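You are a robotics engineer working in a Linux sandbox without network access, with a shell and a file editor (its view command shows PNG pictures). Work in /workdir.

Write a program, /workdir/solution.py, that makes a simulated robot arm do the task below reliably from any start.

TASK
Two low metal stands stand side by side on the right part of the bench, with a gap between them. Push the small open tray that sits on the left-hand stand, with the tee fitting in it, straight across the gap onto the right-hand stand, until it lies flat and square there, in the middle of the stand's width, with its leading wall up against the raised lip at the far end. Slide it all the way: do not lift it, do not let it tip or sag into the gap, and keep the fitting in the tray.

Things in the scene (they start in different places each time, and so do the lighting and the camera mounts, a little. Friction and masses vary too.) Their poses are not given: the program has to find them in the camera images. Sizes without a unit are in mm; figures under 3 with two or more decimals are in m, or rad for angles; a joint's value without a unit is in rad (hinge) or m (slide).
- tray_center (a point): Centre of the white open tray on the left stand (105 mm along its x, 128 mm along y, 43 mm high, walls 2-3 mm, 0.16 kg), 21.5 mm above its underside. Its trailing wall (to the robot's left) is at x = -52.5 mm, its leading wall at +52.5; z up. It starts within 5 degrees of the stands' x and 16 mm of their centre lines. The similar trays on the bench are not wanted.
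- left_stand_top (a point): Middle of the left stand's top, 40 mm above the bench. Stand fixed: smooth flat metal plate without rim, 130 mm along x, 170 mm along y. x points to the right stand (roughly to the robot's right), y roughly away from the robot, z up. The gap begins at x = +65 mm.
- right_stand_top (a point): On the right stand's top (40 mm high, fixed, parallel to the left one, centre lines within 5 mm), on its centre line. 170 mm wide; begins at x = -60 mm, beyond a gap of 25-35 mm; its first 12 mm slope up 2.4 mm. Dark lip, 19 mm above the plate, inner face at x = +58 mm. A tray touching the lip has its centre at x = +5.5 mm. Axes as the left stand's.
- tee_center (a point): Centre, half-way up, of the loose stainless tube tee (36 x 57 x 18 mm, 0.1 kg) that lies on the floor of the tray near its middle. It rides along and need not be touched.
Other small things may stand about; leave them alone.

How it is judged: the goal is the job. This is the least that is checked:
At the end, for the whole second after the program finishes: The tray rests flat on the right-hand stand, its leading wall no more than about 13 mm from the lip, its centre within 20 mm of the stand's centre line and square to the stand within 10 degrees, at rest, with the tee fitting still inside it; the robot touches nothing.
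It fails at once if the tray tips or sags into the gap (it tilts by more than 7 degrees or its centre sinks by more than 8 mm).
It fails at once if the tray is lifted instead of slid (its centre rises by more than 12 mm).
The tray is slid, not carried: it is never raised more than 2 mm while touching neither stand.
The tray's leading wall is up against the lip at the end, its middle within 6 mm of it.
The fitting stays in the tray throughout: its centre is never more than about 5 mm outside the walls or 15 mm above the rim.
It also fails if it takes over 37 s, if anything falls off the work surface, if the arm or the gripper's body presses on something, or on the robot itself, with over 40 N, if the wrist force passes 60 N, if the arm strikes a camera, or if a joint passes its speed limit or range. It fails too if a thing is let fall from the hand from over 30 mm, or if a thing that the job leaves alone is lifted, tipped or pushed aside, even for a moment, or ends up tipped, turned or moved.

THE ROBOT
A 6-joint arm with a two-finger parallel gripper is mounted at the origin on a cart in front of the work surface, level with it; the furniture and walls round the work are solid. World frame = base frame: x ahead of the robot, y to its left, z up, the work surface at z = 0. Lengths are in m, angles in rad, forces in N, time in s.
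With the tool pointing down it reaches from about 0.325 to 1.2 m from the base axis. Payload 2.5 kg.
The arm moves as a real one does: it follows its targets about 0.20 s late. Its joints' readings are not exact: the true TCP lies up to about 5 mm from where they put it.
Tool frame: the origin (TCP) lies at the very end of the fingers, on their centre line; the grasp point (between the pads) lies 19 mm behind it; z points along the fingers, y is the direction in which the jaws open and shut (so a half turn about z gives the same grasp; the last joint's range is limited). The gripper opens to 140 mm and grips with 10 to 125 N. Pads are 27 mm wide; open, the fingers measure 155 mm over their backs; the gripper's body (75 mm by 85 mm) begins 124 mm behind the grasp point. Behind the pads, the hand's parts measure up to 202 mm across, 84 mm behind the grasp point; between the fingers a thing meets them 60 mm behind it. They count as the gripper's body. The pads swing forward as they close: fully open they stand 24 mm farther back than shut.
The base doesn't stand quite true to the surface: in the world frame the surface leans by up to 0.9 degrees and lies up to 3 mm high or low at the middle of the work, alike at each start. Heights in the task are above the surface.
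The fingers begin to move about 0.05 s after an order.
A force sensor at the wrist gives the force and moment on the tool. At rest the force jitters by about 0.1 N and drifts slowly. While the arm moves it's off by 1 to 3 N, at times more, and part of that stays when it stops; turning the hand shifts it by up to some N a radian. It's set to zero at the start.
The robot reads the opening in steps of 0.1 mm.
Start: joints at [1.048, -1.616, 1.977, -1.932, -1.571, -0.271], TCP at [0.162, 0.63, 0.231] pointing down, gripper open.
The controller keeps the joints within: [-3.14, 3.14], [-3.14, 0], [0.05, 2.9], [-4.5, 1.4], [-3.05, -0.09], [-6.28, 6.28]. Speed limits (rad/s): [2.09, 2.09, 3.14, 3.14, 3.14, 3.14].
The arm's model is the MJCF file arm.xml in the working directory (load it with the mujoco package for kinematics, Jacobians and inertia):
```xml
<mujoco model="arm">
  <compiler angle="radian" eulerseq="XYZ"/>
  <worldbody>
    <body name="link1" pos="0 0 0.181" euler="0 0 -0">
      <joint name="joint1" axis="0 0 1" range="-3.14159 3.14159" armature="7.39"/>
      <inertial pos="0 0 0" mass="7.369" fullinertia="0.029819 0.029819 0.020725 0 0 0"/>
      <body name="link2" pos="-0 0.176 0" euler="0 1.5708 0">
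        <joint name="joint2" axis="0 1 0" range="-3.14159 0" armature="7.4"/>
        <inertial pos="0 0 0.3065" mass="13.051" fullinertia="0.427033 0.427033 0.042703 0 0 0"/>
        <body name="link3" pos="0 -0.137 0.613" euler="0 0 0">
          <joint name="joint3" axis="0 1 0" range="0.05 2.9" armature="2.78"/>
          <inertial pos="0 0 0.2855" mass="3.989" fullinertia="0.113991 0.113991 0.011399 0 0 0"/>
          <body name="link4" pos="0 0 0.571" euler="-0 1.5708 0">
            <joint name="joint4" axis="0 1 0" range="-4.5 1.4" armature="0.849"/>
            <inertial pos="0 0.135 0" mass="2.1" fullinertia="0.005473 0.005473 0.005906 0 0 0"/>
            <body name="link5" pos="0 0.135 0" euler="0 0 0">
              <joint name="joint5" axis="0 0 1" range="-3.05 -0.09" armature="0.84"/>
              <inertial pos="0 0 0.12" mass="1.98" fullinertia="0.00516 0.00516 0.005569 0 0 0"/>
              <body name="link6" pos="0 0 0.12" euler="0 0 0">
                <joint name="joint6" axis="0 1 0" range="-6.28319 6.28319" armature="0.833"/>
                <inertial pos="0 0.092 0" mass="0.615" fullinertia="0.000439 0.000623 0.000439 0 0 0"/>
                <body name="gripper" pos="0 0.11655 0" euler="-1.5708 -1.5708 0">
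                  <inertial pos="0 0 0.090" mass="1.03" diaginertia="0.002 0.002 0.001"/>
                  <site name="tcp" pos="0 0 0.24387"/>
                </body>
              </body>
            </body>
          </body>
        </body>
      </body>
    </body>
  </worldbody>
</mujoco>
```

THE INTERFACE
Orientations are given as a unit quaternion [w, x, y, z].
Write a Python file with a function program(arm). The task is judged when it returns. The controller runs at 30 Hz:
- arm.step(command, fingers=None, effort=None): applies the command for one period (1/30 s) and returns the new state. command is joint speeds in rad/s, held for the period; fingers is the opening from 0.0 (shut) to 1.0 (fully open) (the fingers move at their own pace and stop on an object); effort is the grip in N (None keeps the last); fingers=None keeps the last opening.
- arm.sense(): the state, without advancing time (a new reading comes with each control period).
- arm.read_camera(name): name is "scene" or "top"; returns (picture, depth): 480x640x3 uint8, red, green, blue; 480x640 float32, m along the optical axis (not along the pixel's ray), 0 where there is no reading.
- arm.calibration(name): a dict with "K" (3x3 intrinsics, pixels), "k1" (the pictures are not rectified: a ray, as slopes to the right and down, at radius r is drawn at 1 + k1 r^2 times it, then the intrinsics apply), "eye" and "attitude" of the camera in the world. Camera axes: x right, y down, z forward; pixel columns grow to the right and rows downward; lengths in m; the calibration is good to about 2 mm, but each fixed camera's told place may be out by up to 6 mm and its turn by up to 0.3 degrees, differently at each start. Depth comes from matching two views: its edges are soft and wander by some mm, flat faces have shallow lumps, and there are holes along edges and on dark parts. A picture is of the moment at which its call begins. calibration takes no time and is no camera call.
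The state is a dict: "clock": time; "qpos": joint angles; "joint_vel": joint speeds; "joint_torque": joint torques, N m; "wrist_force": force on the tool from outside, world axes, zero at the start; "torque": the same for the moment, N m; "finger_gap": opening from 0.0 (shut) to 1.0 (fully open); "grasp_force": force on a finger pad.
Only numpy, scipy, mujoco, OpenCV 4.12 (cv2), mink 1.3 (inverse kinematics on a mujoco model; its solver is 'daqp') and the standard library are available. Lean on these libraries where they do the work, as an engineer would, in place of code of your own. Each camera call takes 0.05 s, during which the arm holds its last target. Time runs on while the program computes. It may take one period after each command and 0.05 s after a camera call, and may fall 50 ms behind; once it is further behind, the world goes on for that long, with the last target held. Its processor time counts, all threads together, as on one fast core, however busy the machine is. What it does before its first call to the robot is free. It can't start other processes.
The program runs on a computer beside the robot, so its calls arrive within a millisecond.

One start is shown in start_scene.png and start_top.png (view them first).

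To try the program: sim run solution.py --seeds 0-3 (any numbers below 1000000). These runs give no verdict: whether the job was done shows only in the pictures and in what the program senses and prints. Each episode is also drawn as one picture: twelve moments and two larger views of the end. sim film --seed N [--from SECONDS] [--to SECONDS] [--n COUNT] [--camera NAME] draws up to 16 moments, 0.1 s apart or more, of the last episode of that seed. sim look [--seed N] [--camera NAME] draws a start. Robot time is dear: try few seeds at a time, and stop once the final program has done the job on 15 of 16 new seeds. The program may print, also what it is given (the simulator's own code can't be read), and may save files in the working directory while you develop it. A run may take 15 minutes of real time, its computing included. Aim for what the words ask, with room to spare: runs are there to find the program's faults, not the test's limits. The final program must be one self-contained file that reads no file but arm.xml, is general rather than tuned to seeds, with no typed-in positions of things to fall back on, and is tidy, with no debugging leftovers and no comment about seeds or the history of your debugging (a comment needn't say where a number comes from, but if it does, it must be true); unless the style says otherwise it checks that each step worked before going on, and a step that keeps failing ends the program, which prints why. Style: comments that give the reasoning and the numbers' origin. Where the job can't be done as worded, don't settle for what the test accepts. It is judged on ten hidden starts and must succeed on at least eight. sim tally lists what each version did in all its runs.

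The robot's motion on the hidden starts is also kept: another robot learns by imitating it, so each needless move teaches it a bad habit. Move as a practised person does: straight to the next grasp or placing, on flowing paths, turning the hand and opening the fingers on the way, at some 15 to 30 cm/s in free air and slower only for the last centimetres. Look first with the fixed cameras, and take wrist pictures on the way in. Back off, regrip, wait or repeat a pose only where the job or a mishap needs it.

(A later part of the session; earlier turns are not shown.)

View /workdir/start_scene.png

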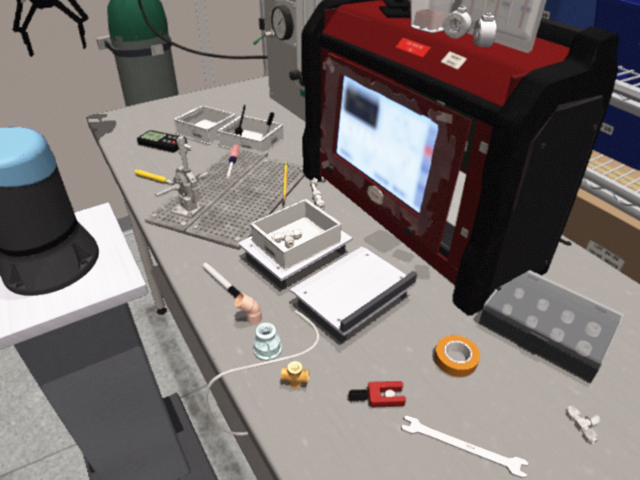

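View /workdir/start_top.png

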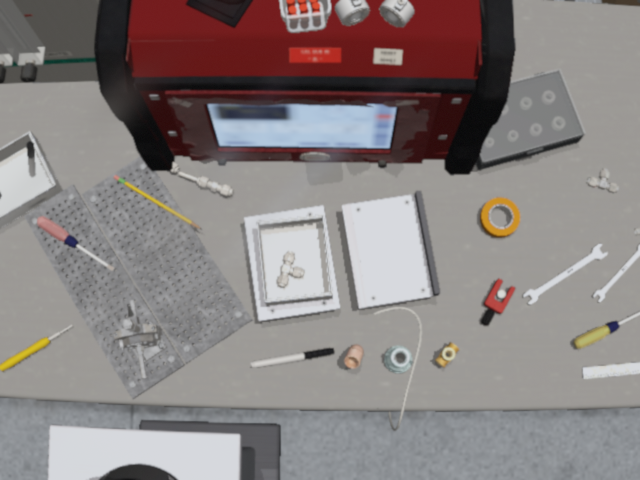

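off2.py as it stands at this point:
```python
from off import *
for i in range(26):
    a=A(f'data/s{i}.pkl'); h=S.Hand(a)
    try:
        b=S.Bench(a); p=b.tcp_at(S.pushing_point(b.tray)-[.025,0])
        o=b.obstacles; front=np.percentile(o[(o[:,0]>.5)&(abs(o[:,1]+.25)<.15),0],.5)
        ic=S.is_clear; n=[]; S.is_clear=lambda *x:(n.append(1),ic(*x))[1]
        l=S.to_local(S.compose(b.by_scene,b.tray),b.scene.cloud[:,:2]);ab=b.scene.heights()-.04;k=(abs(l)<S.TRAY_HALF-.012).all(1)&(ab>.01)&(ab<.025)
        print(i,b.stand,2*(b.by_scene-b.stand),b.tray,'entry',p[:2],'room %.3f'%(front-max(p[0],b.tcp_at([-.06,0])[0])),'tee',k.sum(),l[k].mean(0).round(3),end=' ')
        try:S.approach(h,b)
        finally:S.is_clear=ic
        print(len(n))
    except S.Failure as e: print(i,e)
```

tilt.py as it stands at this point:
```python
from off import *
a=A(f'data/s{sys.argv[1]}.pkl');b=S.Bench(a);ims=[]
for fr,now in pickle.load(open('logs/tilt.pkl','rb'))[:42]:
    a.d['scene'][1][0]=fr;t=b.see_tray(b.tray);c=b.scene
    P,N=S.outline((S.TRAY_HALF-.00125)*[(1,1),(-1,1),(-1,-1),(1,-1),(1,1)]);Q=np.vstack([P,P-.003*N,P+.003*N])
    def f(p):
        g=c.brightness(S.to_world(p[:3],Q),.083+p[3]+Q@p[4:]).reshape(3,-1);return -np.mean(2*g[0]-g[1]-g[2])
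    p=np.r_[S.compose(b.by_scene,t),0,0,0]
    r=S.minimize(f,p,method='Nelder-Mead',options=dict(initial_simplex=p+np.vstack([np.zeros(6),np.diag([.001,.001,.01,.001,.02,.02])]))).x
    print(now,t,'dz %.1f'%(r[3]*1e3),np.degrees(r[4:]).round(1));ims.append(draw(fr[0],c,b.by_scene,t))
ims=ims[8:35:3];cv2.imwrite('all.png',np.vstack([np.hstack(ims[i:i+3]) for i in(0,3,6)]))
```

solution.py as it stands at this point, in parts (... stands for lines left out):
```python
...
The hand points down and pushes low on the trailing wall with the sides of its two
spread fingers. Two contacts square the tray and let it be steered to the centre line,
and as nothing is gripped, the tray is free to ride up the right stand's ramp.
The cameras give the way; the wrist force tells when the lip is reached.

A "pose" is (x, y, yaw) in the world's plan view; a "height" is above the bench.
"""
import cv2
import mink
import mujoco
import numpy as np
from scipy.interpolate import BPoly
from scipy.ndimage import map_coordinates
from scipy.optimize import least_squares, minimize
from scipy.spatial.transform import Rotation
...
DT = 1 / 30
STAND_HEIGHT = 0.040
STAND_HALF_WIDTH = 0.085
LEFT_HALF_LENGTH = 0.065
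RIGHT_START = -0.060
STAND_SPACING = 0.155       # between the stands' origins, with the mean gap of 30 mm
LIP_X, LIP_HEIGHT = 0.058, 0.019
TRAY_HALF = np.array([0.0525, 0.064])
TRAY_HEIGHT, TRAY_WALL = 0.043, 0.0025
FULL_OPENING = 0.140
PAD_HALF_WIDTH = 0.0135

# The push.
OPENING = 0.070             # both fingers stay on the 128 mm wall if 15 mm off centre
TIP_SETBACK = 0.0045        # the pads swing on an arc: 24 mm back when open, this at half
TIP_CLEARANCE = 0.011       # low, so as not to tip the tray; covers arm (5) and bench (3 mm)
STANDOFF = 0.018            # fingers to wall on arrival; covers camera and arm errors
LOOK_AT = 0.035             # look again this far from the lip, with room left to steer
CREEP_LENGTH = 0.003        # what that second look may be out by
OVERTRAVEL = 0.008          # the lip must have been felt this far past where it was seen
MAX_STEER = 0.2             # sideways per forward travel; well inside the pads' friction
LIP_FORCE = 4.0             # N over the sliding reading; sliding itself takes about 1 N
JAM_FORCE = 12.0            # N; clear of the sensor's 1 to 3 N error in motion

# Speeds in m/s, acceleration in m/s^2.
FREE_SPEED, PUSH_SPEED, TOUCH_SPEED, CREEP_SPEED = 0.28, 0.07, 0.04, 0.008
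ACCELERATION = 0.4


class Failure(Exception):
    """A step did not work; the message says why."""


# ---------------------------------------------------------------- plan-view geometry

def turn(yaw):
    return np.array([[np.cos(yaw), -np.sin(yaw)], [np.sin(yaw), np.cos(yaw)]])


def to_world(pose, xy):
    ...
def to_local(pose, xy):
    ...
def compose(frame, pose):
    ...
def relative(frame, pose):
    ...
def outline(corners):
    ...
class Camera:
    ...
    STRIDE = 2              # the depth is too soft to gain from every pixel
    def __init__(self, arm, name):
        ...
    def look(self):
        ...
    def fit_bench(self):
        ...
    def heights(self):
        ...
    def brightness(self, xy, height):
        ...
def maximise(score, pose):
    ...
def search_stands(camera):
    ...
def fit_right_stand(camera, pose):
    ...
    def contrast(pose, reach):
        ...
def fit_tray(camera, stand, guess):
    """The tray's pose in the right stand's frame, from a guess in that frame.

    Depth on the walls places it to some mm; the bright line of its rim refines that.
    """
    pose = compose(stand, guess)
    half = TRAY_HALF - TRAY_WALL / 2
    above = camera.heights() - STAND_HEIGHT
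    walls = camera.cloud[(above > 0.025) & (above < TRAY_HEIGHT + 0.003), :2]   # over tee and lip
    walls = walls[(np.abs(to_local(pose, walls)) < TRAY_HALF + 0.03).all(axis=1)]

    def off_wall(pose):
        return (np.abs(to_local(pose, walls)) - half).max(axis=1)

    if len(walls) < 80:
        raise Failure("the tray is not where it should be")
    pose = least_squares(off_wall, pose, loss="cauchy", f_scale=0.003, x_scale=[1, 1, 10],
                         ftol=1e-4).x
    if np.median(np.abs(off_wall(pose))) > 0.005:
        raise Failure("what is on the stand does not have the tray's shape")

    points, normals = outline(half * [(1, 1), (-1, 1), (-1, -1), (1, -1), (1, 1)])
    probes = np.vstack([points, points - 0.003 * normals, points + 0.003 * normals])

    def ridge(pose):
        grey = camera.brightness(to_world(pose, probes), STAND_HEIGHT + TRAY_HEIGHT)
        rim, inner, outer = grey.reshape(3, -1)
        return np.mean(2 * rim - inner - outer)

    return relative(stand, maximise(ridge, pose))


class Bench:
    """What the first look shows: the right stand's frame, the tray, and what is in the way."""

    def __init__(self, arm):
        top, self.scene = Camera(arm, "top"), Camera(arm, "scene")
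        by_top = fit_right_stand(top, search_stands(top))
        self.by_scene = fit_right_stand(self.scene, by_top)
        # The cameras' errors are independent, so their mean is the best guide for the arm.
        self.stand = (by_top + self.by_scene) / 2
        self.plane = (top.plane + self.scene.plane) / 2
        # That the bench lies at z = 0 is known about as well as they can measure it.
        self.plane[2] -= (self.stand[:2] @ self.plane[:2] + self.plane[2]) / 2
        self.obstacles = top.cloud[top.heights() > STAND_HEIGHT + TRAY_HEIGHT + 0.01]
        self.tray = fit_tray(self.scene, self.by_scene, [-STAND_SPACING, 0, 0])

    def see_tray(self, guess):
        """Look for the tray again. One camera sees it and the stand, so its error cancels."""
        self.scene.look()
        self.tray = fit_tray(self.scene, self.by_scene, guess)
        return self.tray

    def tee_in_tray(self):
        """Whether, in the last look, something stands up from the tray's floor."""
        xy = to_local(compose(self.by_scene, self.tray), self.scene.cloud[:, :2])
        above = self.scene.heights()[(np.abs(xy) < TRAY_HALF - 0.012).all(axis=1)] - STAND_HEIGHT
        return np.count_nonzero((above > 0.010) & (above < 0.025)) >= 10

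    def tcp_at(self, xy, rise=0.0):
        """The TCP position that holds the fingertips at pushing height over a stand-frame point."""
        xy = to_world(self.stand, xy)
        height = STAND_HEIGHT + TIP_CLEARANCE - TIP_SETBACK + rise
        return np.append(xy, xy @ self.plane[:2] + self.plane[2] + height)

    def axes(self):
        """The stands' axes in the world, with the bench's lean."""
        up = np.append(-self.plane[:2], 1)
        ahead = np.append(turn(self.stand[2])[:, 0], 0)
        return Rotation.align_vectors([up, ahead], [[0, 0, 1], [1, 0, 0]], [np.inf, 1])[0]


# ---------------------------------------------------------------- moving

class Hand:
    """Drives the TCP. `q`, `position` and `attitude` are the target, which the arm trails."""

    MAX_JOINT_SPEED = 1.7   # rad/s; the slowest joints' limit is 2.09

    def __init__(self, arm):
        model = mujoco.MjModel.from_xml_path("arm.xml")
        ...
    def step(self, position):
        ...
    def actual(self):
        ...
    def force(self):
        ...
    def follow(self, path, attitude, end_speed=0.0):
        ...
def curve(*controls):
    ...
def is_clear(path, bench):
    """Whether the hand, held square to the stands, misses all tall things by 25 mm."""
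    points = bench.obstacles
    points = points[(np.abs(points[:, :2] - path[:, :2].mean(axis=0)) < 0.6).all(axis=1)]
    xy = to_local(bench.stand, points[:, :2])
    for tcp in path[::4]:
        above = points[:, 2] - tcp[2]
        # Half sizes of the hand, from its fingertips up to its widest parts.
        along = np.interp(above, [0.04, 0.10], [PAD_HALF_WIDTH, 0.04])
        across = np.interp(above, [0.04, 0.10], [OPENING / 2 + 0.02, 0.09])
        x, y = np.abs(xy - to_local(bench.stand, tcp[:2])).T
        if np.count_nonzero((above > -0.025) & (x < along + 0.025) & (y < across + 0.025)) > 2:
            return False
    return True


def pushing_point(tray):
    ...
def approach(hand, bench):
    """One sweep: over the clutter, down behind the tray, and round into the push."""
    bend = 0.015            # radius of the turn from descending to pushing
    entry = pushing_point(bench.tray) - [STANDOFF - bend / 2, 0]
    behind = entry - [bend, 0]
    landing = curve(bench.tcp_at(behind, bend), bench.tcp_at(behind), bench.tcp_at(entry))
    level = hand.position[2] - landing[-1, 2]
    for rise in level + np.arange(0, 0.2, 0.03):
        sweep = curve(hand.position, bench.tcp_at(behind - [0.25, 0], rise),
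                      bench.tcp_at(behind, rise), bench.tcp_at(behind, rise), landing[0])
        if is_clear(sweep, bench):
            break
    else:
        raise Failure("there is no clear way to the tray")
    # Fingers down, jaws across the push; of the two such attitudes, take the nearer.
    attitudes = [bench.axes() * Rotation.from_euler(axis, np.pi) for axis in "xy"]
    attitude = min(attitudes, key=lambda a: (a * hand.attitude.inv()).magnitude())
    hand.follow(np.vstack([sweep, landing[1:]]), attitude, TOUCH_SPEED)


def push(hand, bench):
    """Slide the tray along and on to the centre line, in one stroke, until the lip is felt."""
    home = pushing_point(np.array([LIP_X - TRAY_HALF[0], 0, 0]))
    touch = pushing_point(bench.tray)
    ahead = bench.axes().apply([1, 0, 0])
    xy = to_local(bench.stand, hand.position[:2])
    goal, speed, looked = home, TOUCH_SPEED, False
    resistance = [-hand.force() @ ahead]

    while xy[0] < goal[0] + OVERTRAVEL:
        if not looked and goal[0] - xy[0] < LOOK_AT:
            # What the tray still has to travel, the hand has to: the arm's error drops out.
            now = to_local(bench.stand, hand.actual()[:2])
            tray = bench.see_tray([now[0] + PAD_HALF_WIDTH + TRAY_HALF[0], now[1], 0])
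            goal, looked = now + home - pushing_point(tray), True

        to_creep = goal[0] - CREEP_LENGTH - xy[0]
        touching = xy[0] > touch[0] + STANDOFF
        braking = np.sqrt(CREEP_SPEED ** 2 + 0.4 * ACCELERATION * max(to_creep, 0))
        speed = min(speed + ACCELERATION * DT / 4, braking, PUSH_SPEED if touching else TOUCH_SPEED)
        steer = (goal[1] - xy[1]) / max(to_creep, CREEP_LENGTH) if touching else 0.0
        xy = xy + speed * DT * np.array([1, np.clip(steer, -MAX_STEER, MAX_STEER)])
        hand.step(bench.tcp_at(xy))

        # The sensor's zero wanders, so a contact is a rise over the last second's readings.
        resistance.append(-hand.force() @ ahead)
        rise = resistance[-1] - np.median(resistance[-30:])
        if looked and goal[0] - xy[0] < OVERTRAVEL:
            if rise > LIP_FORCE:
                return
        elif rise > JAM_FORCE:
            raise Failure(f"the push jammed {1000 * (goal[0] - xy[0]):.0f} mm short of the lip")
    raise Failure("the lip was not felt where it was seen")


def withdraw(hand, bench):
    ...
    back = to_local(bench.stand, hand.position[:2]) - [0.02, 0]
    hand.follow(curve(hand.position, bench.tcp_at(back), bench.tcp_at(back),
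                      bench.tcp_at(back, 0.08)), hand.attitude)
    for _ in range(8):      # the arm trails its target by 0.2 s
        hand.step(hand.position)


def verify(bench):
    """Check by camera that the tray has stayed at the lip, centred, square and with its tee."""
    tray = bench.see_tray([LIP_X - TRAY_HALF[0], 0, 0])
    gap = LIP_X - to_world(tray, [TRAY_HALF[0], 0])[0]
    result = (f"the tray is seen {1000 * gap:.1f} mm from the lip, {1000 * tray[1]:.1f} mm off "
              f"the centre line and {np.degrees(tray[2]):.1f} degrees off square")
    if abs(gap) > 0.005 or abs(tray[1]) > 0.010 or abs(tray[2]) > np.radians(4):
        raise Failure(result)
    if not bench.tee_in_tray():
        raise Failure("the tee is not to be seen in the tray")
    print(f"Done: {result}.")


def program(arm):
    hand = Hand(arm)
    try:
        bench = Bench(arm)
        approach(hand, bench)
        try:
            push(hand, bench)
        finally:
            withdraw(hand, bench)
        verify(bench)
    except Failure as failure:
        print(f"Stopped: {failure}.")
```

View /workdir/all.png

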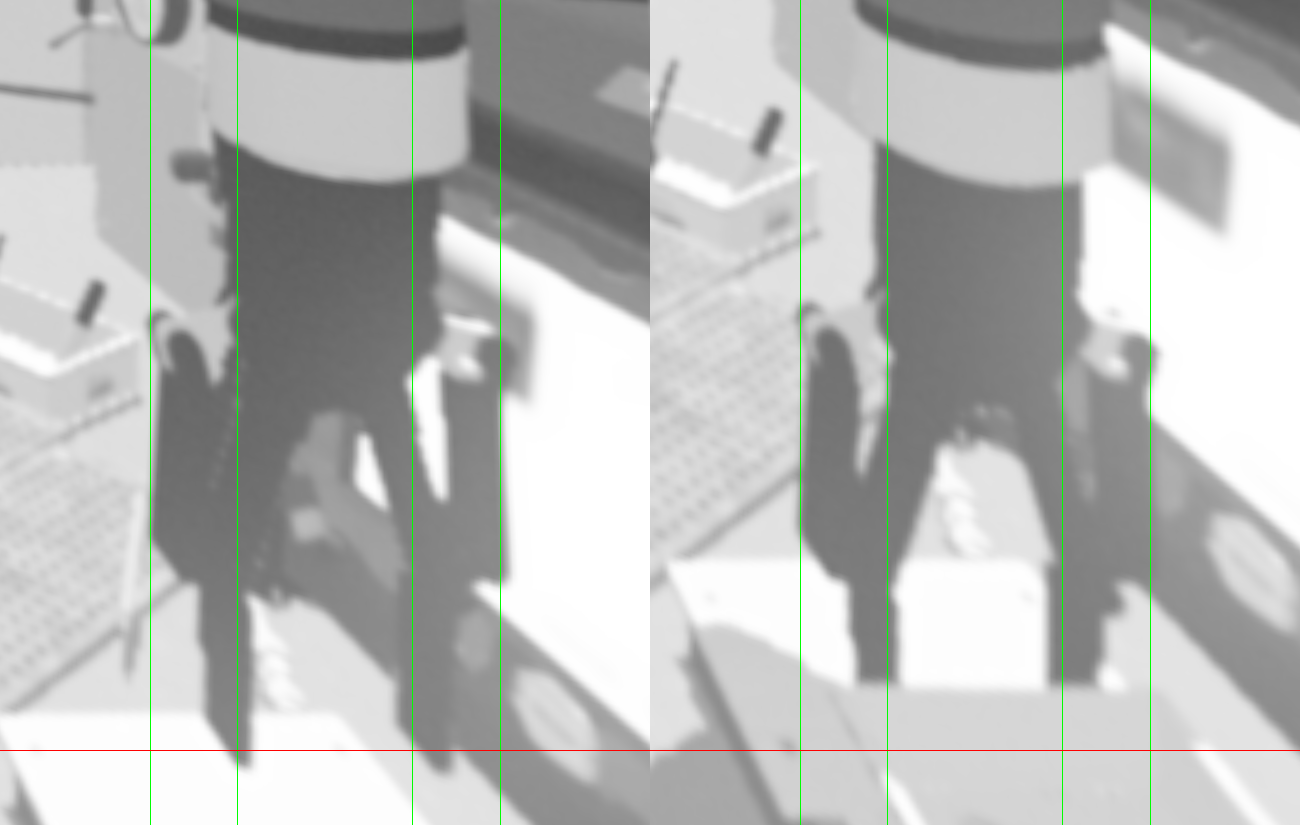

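```bash
cd /workdir; rm logs/tilt.pkl; python - <<'E'
import re
s=open('solution.py').read()
def R(a,b):
    global s
    assert s.count(a)==1,a; s=s.replace(a,b)
a=s.index('    def tee_in_tray');s=s[:a]+s[s.index('    def tcp_at'):]
R('''    if not bench.tee_in_tray():
        raise Failure("the tee is not to be seen in the tray")
''','')
R("at the lip, centred, square and with its tee.","at the lip, centred and square.")
R('misses all tall things by 25 mm."""','misses all tall things by `MARGIN`."""')
R('''        along = np.interp(above, [0.04, 0.10], [PAD_HALF_WIDTH, 0.04])
        across = np.interp(above, [0.04, 0.10], [OPENING / 2 + 0.02, 0.09])
''','''        along = np.interp(above, [0.04, 0.12], [PAD_HALF_WIDTH, HAND_HALF[0]])
        across = np.interp(above, [0.03, 0.06], [OPENING / 2 + 0.015, HAND_HALF[1]])
''')
R("(above > -0.025) & (x < along + 0.025) & (y < across + 0.025)) > 2:","(above > -MARGIN) & (x < along + MARGIN) & (y < across + MARGIN)) > 2:")
R("STANDOFF = 0.018 ","HAND_HALF = (0.04, 0.07)    # along the push, and across it as measured at this opening\nMARGIN = 0.015              # kept from obstacles; covers camera and arm errors\nSTANDOFF = 0.018 ")
R('''        sweep = curve(hand.position, bench.tcp_at(behind - [0.25, 0], rise),
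                      bench.tcp_at(behind, rise), bench.tcp_at(behind, rise), landing[0])
''','''        over = bench.tcp_at(behind, rise)
        # Coming in along the bench, from the left, bows the path round the robot's base.
        sweep = curve(hand.position, over + [0, 0.25, 0], over, over, landing[0])
''')
R("0.04, 0.008\n","0.04, 0.006\n")
R("CREEP_LENGTH = 0.003        # what that second look may be out by","CREEP_LENGTH = 0.002        # what that second look may be out by")
R("LIP_FORCE = 4.0 ","LIP_FORCE = 3.0 ")
R('''        if looked and goal[0] - xy[0] < OVERTRAVEL:
            if rise > LIP_FORCE:
                return
        elif rise > JAM_FORCE:
            raise Failure(f"the push jammed {1000 * (goal[0] - xy[0]):.0f} mm short of the lip")
''','''        short = goal[0] - to_local(bench.stand, hand.actual()[:2])[0]
        if rise > LIP_FORCE and short < LIP_TOLERANCE:
            return
        if np.linalg.norm(hand.force()) > JAM_FORCE:
            raise Failure(f"the push jammed {1000 * short:.0f} mm short of the lip")
''')
R("OVERTRAVEL = 0.008 ","LIP_TOLERANCE = 0.005       # nearer than this to where the lip is seen counts as at it\nOVERTRAVEL = 0.008 ")
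R("abs(gap) > 0.005","abs(gap) > LIP_TOLERANCE")
R('''# ---------------------------------------------------------------- plan-view''','''def persist(look, *arguments):
    """Give a step that only looks three tries, as each picture has its own noise and holes."""
    for _ in range(2):
        with suppress(Failure):
            return look(*arguments)
    return look(*arguments)


# ---------------------------------------------------------------- plan-view''')
R("import cv2\n","from contextlib import suppress\n\nimport cv2\n")
R("bench = Bench(arm)","bench = persist(Bench, arm)")
R("        verify(bench)\n","        persist(verify, bench)\n")
R("tray = bench.see_tray([now[0]","tray = persist(bench.see_tray, [now[0]")
R("`q`, `position` and `attitude` are the target","`position` and `attitude` are its target")
open('solution.py','w').write(s)
E
python off2.py | awk '{print $1,$NF}' | xargs
sed -i "s/pickle.dump(pics,open('logs\/tilt.pkl','wb'))/[pickle.dump(p,open('logs\/t%02d.pkl'%i,'wb')) for i,p in enumerate(pics[:36])]/" w2.txt
sed -i "s/pickle.load(open('logs\/tilt.pkl','rb'))\[:42\]/[pickle.load(open(f,'rb')) for f in sorted(glob.glob('logs\/t??.pkl'))]/" tilt.py
cat solution.py w2.txt > dbg2.py; sim run dbg2.py --seeds 8; python tilt.py 8
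```

View /workdir/all.png

```text
0 1 1 1 2 1 3 1 4 1 5 1 6 1 7 1 8 1 9 1 10 1 11 1 12 1 13 1 14 1 15 1 16 1 17 1 18 1 19 1 20 1 21 1 22 1 23 1 24 1 25 1
seed 8: ran (13.11 s, 0.06 s of it while the program computed)
  peaks (forces smoothed over 0.04 s; joint_speed as a share of its limit): {'wrist_N': 12.3, 'joint_speed': 0.36}
  printed:
    Done: the tray is seen 1.0 mm from the lip, -0.9 mm off the centre line and -1.0 degrees off square.
seed 8 drawn, picture: /workdir/pics/film_30_8.png
1 run
[-0.2452  0.0023] [-0.162   0.0006 -0.0344] dz -1.9 [-0.3 -0.7]
[-0.2387  0.0023] [-0.162   0.0006 -0.034 ] dz -11.2 [-1.1  0.1]
[-0.234   0.0023] [-0.1619  0.0007 -0.0353] dz -11.2 [-1.   0.1]
[-0.2298  0.0023] [-0.1619  0.0008 -0.0352] dz -11.0 [-0.9  0. ]
[-0.2258  0.0023] [-0.1592  0.0017 -0.0132] dz -4.0 [-0.3 -0.7]
[-0.2218  0.0023] [-0.1553  0.0018 -0.0196] dz -5.3 [-0.3 -0.3]
[-0.2178  0.0024] [-0.1514  0.0019 -0.0192] dz -6.7 [-0.6 -0.5]
[-0.2138  0.0023] [-0.1473  0.002  -0.0106] dz -3.7 [-0.4 -0.5]
[-0.2097  0.0023] [-0.1435  0.0018 -0.0162] dz -0.6 [-0.  -0.6]
[-0.205   0.0023] [-0.1386  0.002  -0.0113] dz -1.2 [-0.2 -1. ]
[-0.1994  0.0022] [-0.1329  0.0019 -0.015 ] dz -8.9 [-0.8 -0.1]
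[-0.1931  0.002 ] [-0.1267  0.0018 -0.0171] dz -1.0 [-0.  -0.7]
[-0.1862  0.0019] [-0.1198  0.0018 -0.0135] dz -7.2 [-0.7  0. ]
[-0.1792  0.0018] [-0.1133  0.0016 -0.0118] dz -5.1 [-0.9 -0.2]
[-0.1722  0.0018] [-0.1062  0.0014 -0.0194] dz -2.9 [-0.5 -0.4]
[-0.1651  0.0016] [-0.0992  0.0014 -0.0119] dz -9.1 [-1.   0.3]
[-0.1581  0.0016] [-0.0921  0.0013 -0.0143] dz -7.2 [-0.9  0.2]
[-0.1511  0.0014] [-0.0852  0.0011 -0.0127] dz -4.7 [-0.5 -0.2]
[-0.1441  0.0013] [-0.0782  0.0009 -0.0157] dz -5.7 [-0.6 -0.2]
[-0.1372  0.0012] [-0.0712  0.0009 -0.0136] dz -2.8 [-0.4 -0.5]
[-0.1302  0.0011] [-0.0642  0.0008 -0.0139] dz -5.2 [-0.5 -0.2]
[-0.1232  0.001 ] [-0.0572  0.0006 -0.0134] dz -2.5 [-0.4 -0.4]
[-0.1162  0.0009] [-0.0502  0.0006 -0.0127] dz -5.7 [-0.6 -0.3]
[-0.1092  0.0007] [-0.0433  0.0006 -0.0115] dz -5.9 [-0.7 -0.1]
[-0.0999  0.0006] [-0.0338  0.0003 -0.0152] dz -5.6 [-0.8 -0.2]
[-0.0943  0.0005] [-0.0283  0.0001 -0.0128] dz -5.8 [-1.2 -0.1]
[-0.0882  0.0003] [-0.0221 -0.0002 -0.0119] dz -8.4 [-1.3  0. ]
[-0.0822  0.0001] [-0.0163 -0.0002 -0.013 ] dz -9.0 [-1.4  0.2]
[-0.0769 -0.0001] [-0.0108 -0.0004 -0.0118] dz -2.9 [-0.4 -0.5]
[-0.0724 -0.0002] [-0.0061 -0.0006 -0.0114] dz -8.7 [-1.3  0. ]
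[-0.0687 -0.0004] [-0.0025 -0.0008 -0.0149] dz -6.7 [-1.1 -0.3]
[-0.0658 -0.0004] [ 0.0003 -0.0008 -0.0122] dz -9.3 [-1.5  0.1]
[-0.0638 -0.0005] [ 0.0024 -0.0006 -0.0153] dz -3.1 [-0.5 -0.4]
[-0.0626 -0.0005] [ 0.0037 -0.001  -0.0129] dz -10.9 [-1.5  0.3]
[-0.0619 -0.0006] [ 0.0045 -0.0009 -0.0161] dz -7.9 [-1. -0.]
[-0.0617 -0.0006] [ 0.0046 -0.0009 -0.015 ] dz -7.4 [-0.8 -0.2]
```

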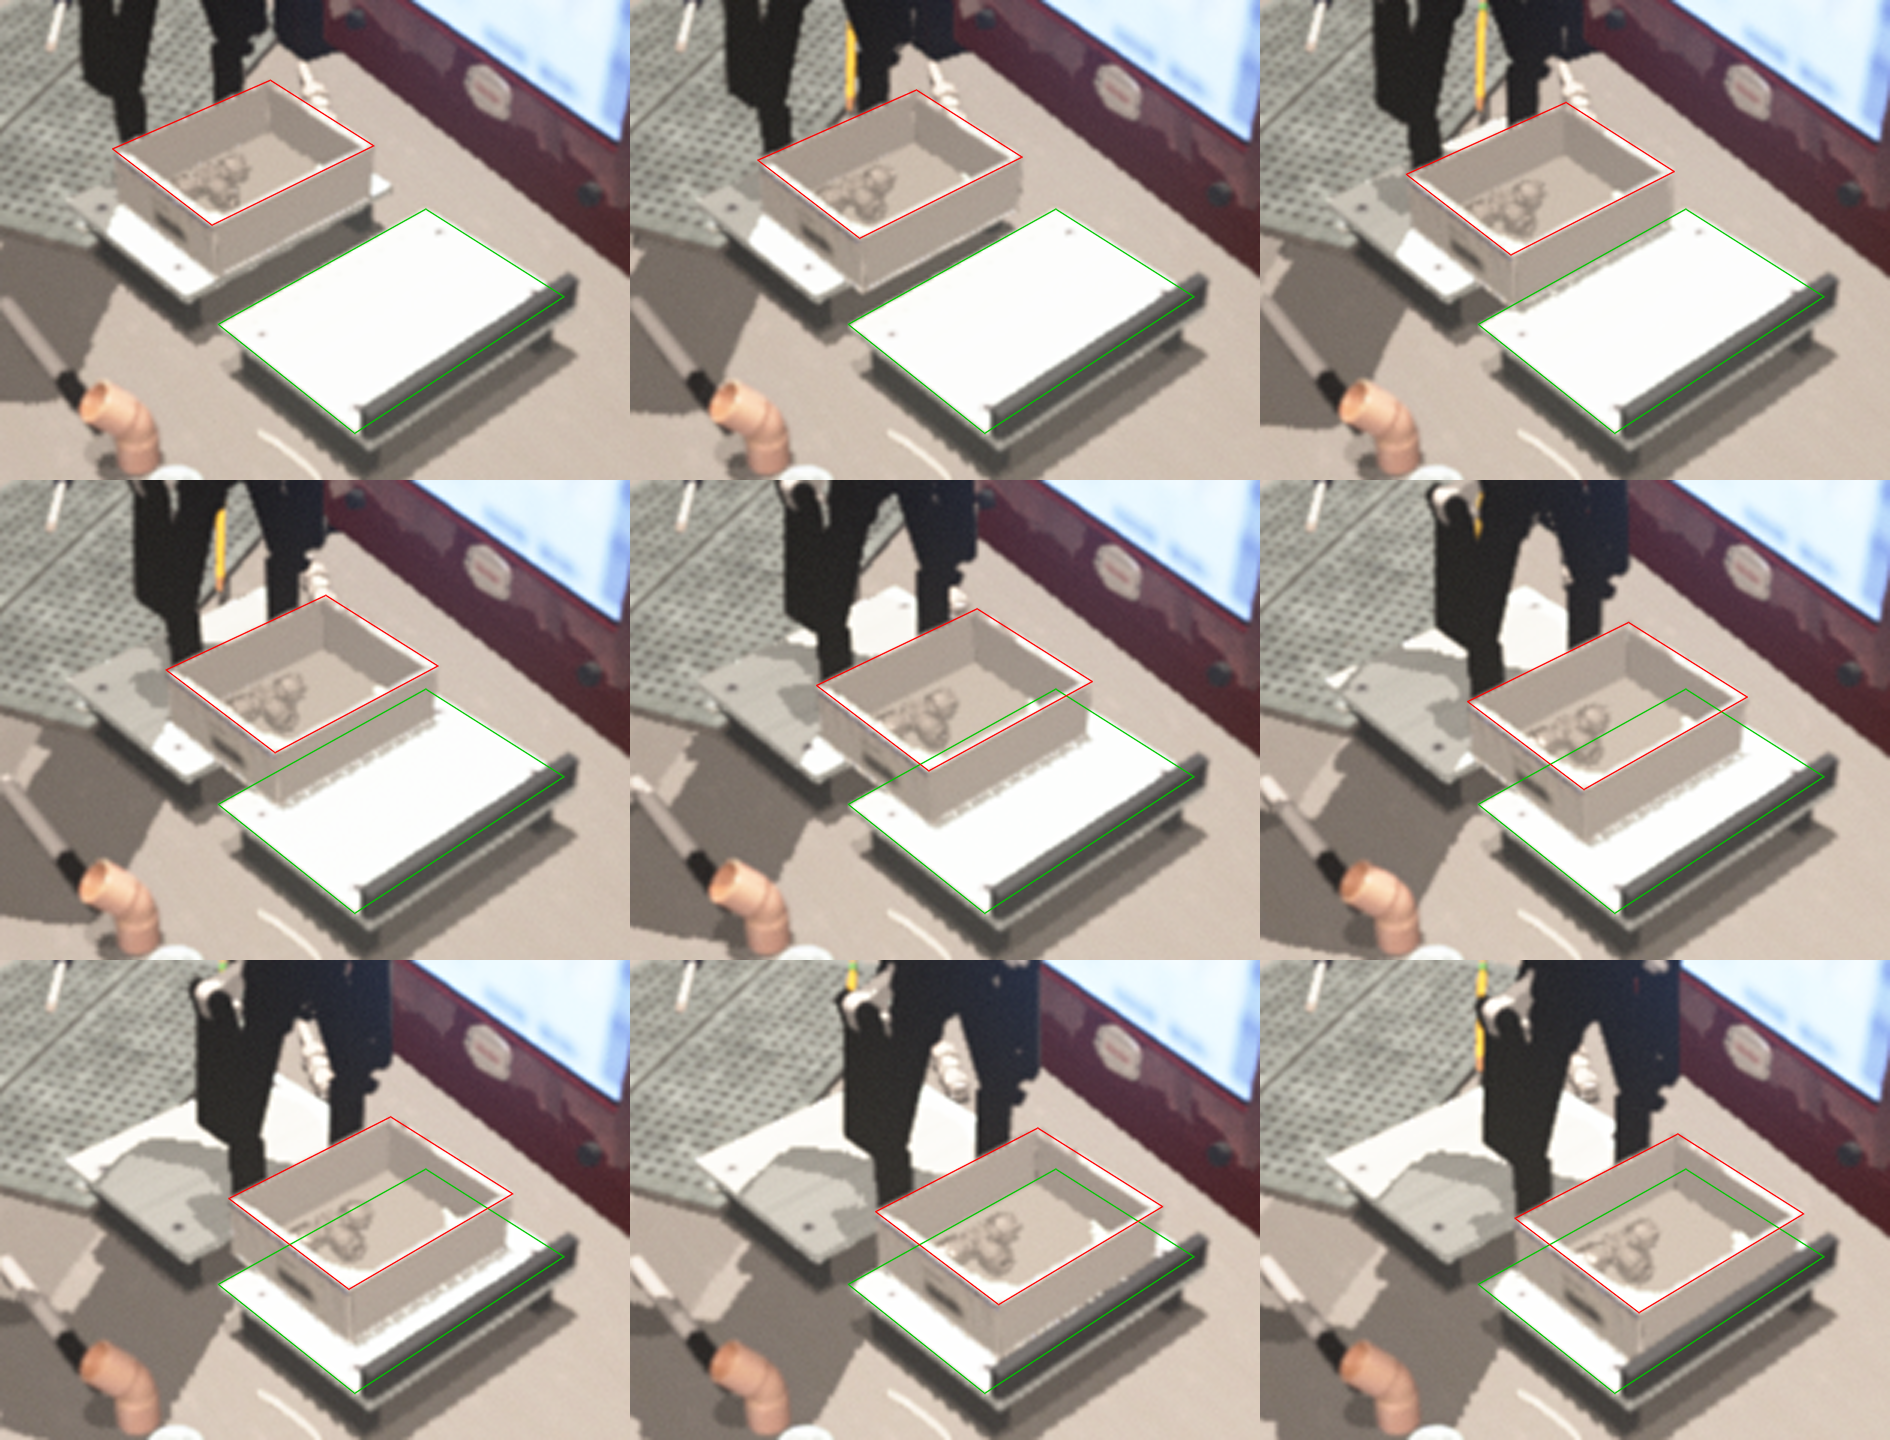

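```bash
cd /workdir; sim run solution.py --seeds 100-107 | grep -v printed
```

```text
seed 100: ran (10.67 s, 0.07 s of it while the program computed)
  peaks (forces smoothed over 0.04 s; joint_speed as a share of its limit): {'wrist_N': 15.56, 'joint_speed': 0.35}
    Done: the tray is seen 0.2 mm from the lip, -1.4 mm off the centre line and -1.2 degrees off square.
seed 101: ran (10.73 s)
  peaks (forces smoothed over 0.04 s; joint_speed as a share of its limit): {'wrist_N': 14.23, 'joint_speed': 0.35}
    Done: the tray is seen 0.8 mm from the lip, -0.6 mm off the centre line and -0.9 degrees off square.
seed 102: ran (10.83 s, 0.07 s of it while the program computed)
  peaks (forces smoothed over 0.04 s; joint_speed as a share of its limit): {'wrist_N': 16.1, 'joint_speed': 0.34}
    Done: the tray is seen 1.3 mm from the lip, -1.0 mm off the centre line and -0.9 degrees off square.
seed 103: ran (10.82 s, 0.05 s of it while the program computed)
  peaks (forces smoothed over 0.04 s; joint_speed as a share of its limit): {'wrist_N': 15.34, 'joint_speed': 0.38}
    Done: the tray is seen 0.9 mm from the lip, -0.4 mm off the centre line and -0.6 degrees off square.
seed 104: ran (10.77 s, 0.07 s of it while the program computed)
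  peaks (forces smoothed over 0.04 s; joint_speed as a share of its limit): {'wrist_N': 11.34, 'joint_speed': 0.33}
    Done: the tray is seen 0.8 mm from the lip, -0.7 mm off the centre line and -0.6 degrees off square.
seed 105: ran (10.74 s, 0.14 s of it while the program computed)
  peaks (forces smoothed over 0.04 s; joint_speed as a share of its limit): {'wrist_N': 16.43, 'joint_speed': 0.35}
    Done: the tray is seen 0.8 mm from the lip, -0.8 mm off the centre line and -0.7 degrees off square.
seed 106: ran (10.83 s, 0.07 s of it while the program computed)
  peaks (forces smoothed over 0.04 s; joint_speed as a share of its limit): {'wrist_N': 13.24, 'joint_speed': 0.37}
    Done: the tray is seen 0.8 mm from the lip, -0.2 mm off the centre line and -0.6 degrees off square.
seed 107: ran (10.7 s)
  peaks (forces smoothed over 0.04 s; joint_speed as a share of its limit): {'wrist_N': 13.48, 'joint_speed': 0.35}
    Done: the tray is seen 1.3 mm from the lip, 0.1 mm off the centre line and -0.4 degrees off square.
seed 100 drawn, picture: /workdir/pics/film_38_100.png
seed 101 drawn, picture: /workdir/pics/film_38_101.png
seed 102 drawn, picture: /workdir/pics/film_38_102.png
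seed 103 drawn, picture: /workdir/pics/film_38_103.png
seed 104 drawn, picture: /workdir/pics/film_38_104.png
seed 105 drawn, picture: /workdir/pics/film_38_105.png
seed 106 drawn, picture: /workdir/pics/film_38_106.png
seed 107 drawn, picture: /workdir/pics/film_38_107.png
8 run
```

```bash
cd /workdir; sim run solution.py --seeds 108-115 | grep -v -e printed -e drawn; python -c "
import cv2,glob,numpy as np
f=sorted(glob.glob('pics/film_*_1[01][0-9].png'),key=lambda s:s[-7:]);print(len(f))
I=[cv2.resize(cv2.imread(x)[790:1090,740:1120],None,fx=1.3,fy=1.3) for x in f]
cv2.imwrite('all.png',np.vstack([np.hstack(I[i:i+4]) for i in range(0,16,4)]))"; sim tally; sed -n 1,65p solution.py
```

View /workdir/all.png

```text
seed 108: ran (10.7 s, 0.07 s of it while the program computed)
  peaks (forces smoothed over 0.04 s; joint_speed as a share of its limit): {'wrist_N': 13.52, 'joint_speed': 0.36}
    Done: the tray is seen 1.8 mm from the lip, -0.9 mm off the centre line and -0.4 degrees off square.
seed 109: ran (10.75 s, 0.05 s of it while the program computed)
  peaks (forces smoothed over 0.04 s; joint_speed as a share of its limit): {'wrist_N': 14.94, 'joint_speed': 0.37}
    Done: the tray is seen 0.8 mm from the lip, -0.8 mm off the centre line and -0.8 degrees off square.
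seed 110: ran (10.76 s, 0.06 s of it while the program computed)
  peaks (forces smoothed over 0.04 s; joint_speed as a share of its limit): {'wrist_N': 16.93, 'joint_speed': 0.34}
    Done: the tray is seen 2.3 mm from the lip, -0.4 mm off the centre line and -1.0 degrees off square.
seed 111: ran (10.95 s, 0.12 s of it while the program computed)
  peaks (forces smoothed over 0.04 s; joint_speed as a share of its limit): {'wrist_N': 13.62, 'joint_speed': 0.39}
    Done: the tray is seen 0.5 mm from the lip, -0.8 mm off the centre line and -1.1 degrees off square.
seed 112: ran (10.87 s, 0.1 s of it while the program computed)
  peaks (forces smoothed over 0.04 s; joint_speed as a share of its limit): {'wrist_N': 15.94, 'joint_speed': 0.34}
    Done: the tray is seen 1.4 mm from the lip, -0.3 mm off the centre line and -0.8 degrees off square.
seed 113: ran (10.83 s, 0.07 s of it while the program computed)
  peaks (forces smoothed over 0.04 s; joint_speed as a share of its limit): {'wrist_N': 13.09, 'joint_speed': 0.34}
    Done: the tray is seen 0.9 mm from the lip, -0.1 mm off the centre line and -0.5 degrees off square.
seed 114: ran (10.74 s, 0.07 s of it while the program computed)
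  peaks (forces smoothed over 0.04 s; joint_speed as a share of its limit): {'wrist_N': 8.69, 'joint_speed': 0.35}
    Done: the tray is seen 0.2 mm from the lip, 0.1 mm off the centre line and 0.2 degrees off square.
seed 115: ran (10.67 s, 0.07 s of it while the program computed)
  peaks (forces smoothed over 0.04 s; joint_speed as a share of its limit): {'wrist_N': 14.55, 'joint_speed': 0.36}
    Done: the tray is seen 1.3 mm from the lip, -0.8 mm off the centre line and -0.7 degrees off square.
8 run
16
version 1, cap.py: 6 runs, on seeds 0-5; peak wrist force 0 N, highest fall 0 mm, largest shift of a thing to be left alone 0 mm
version 2, dbg.py: 2 runs, on seeds 0-1; peak wrist force 22 N, highest fall 0 mm, largest shift of a thing to be left alone 0 mm
version 3, cap.py: 20 runs, on seeds 6-25; peak wrist force 0 N, highest fall 0 mm, largest shift of a thing to be left alone 0 mm
version 4, dbg2.py: 1 runs, on seeds 2; peak wrist force 16 N, highest fall 0 mm, largest shift of a thing to be left alone 0 mm
version 5, dbg2.py: 1 runs, on seeds 8; peak wrist force 12 N, highest fall 0 mm, largest shift of a thing to be left alone 0 mm
version 6, solution.py as it stands: 16 runs, on seeds 100-115; peak wrist force 17 N, highest fall 0 mm, largest shift of a thing to be left alone 0 mm
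"""Push the tray from the left stand, across the gap, up to the right stand's lip.

The hand points down and pushes low on the trailing wall with the sides of its two
spread fingers. Two contacts square the tray and let it be steered to the centre line,
and as nothing is gripped, the tray is free to ride up the right stand's ramp.
The cameras give the way; the wrist force tells when the lip is reached.

A "pose" is (x, y, yaw) in the world's plan view; a "height" is above the bench.
"""
from contextlib import suppress

import cv2
import mink
import mujoco
import numpy as np
from scipy.interpolate import BPoly
from scipy.ndimage import map_coordinates
from scipy.optimize import least_squares, minimize
from scipy.spatial.transform import Rotation

# Sizes and timing from the task's description.
DT = 1 / 30
STAND_HEIGHT = 0.040
STAND_HALF_WIDTH = 0.085
LEFT_HALF_LENGTH = 0.065
RIGHT_START = -0.060
STAND_SPACING = 0.155       # between the stands' origins, with the mean gap of 30 mm
LIP_X, LIP_HEIGHT = 0.058, 0.019
TRAY_HALF = np.array([0.0525, 0.064])
TRAY_HEIGHT, TRAY_WALL = 0.043, 0.0025
FULL_OPENING = 0.140
PAD_HALF_WIDTH = 0.0135

# The push.
OPENING = 0.070             # both fingers stay on the 128 mm wall if 15 mm off centre
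TIP_SETBACK = 0.0045        # the pads swing on an arc: 24 mm back when open, this at half
TIP_CLEARANCE = 0.011       # low, so as not to tip the tray; covers arm (5) and bench (3 mm)
HAND_HALF = (0.04, 0.07)    # along the push, and across it as measured at this opening
MARGIN = 0.015              # kept from obstacles; covers camera and arm errors
STANDOFF = 0.018            # fingers to wall on arrival; covers camera and arm errors
LOOK_AT = 0.035             # look again this far from the lip, with room left to steer
CREEP_LENGTH = 0.002        # what that second look may be out by
LIP_TOLERANCE = 0.005       # nearer than this to where the lip is seen counts as at it
OVERTRAVEL = 0.008          # the lip must have been felt this far past where it was seen
MAX_STEER = 0.2             # sideways per forward travel; well inside the pads' friction
LIP_FORCE = 3.0             # N over the sliding reading; sliding itself takes about 1 N
JAM_FORCE = 12.0            # N; clear of the sensor's 1 to 3 N error in motion

# Speeds in m/s, acceleration in m/s^2.
FREE_SPEED, PUSH_SPEED, TOUCH_SPEED, CREEP_SPEED = 0.28, 0.07, 0.04, 0.006
ACCELERATION = 0.4


class Failure(Exception):
    """A step did not work; the message says why."""


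def persist(look, *arguments):
    """Give a step that only looks three tries, as each picture has its own noise and holes."""
    for _ in range(2):
        with suppress(Failure):
            return look(*arguments)
    return look(*arguments)
```

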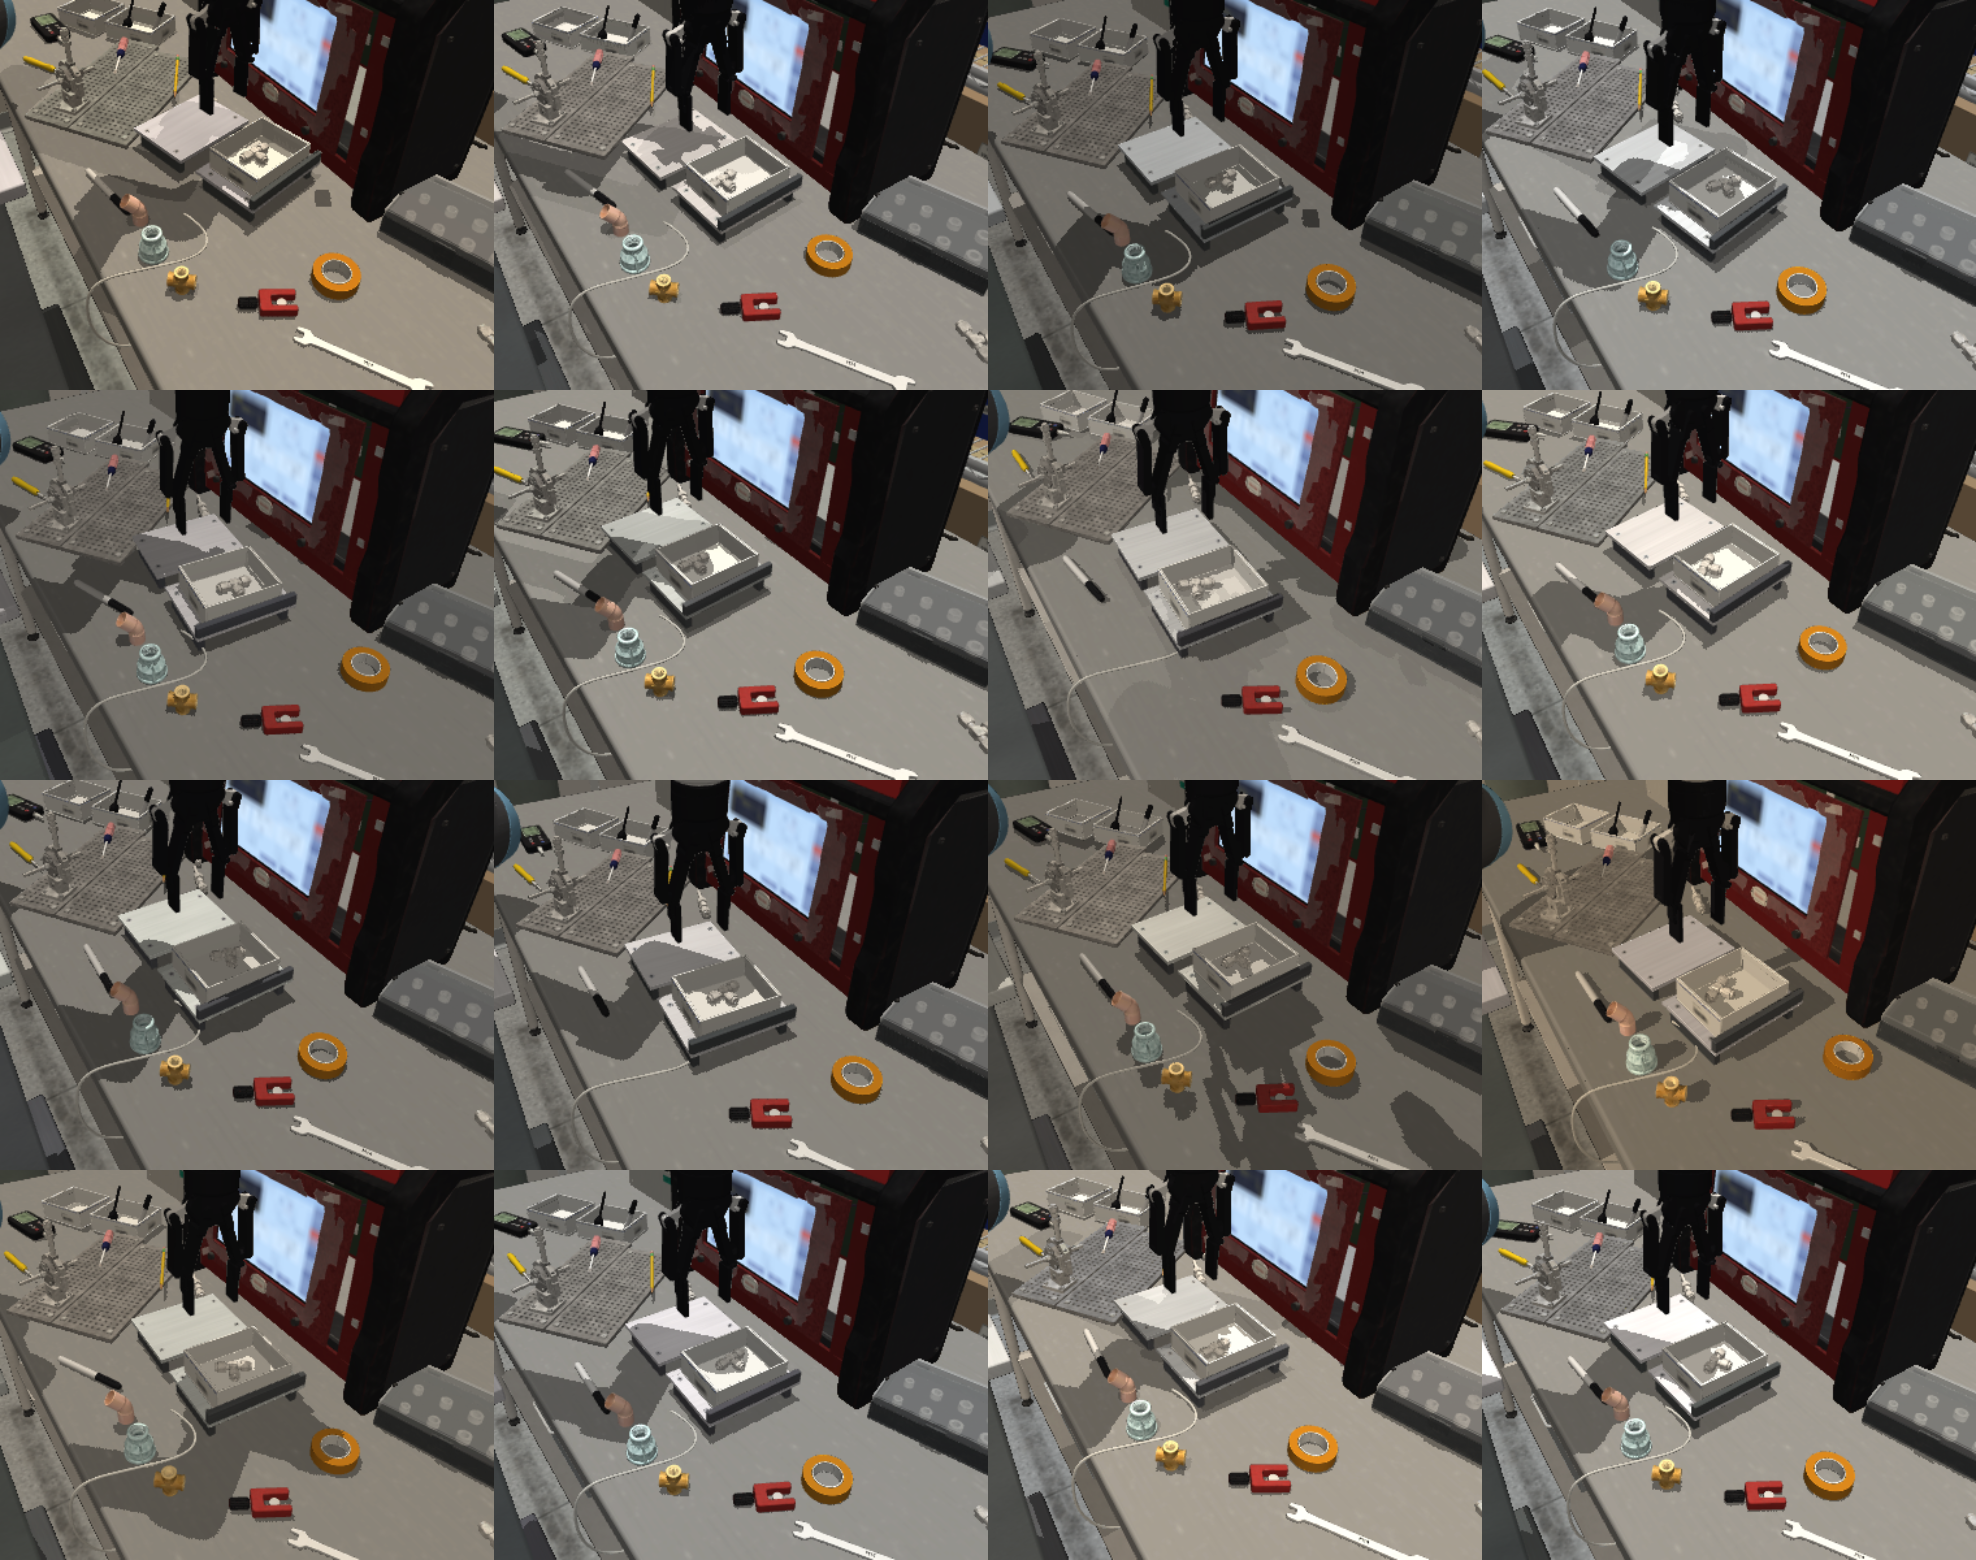

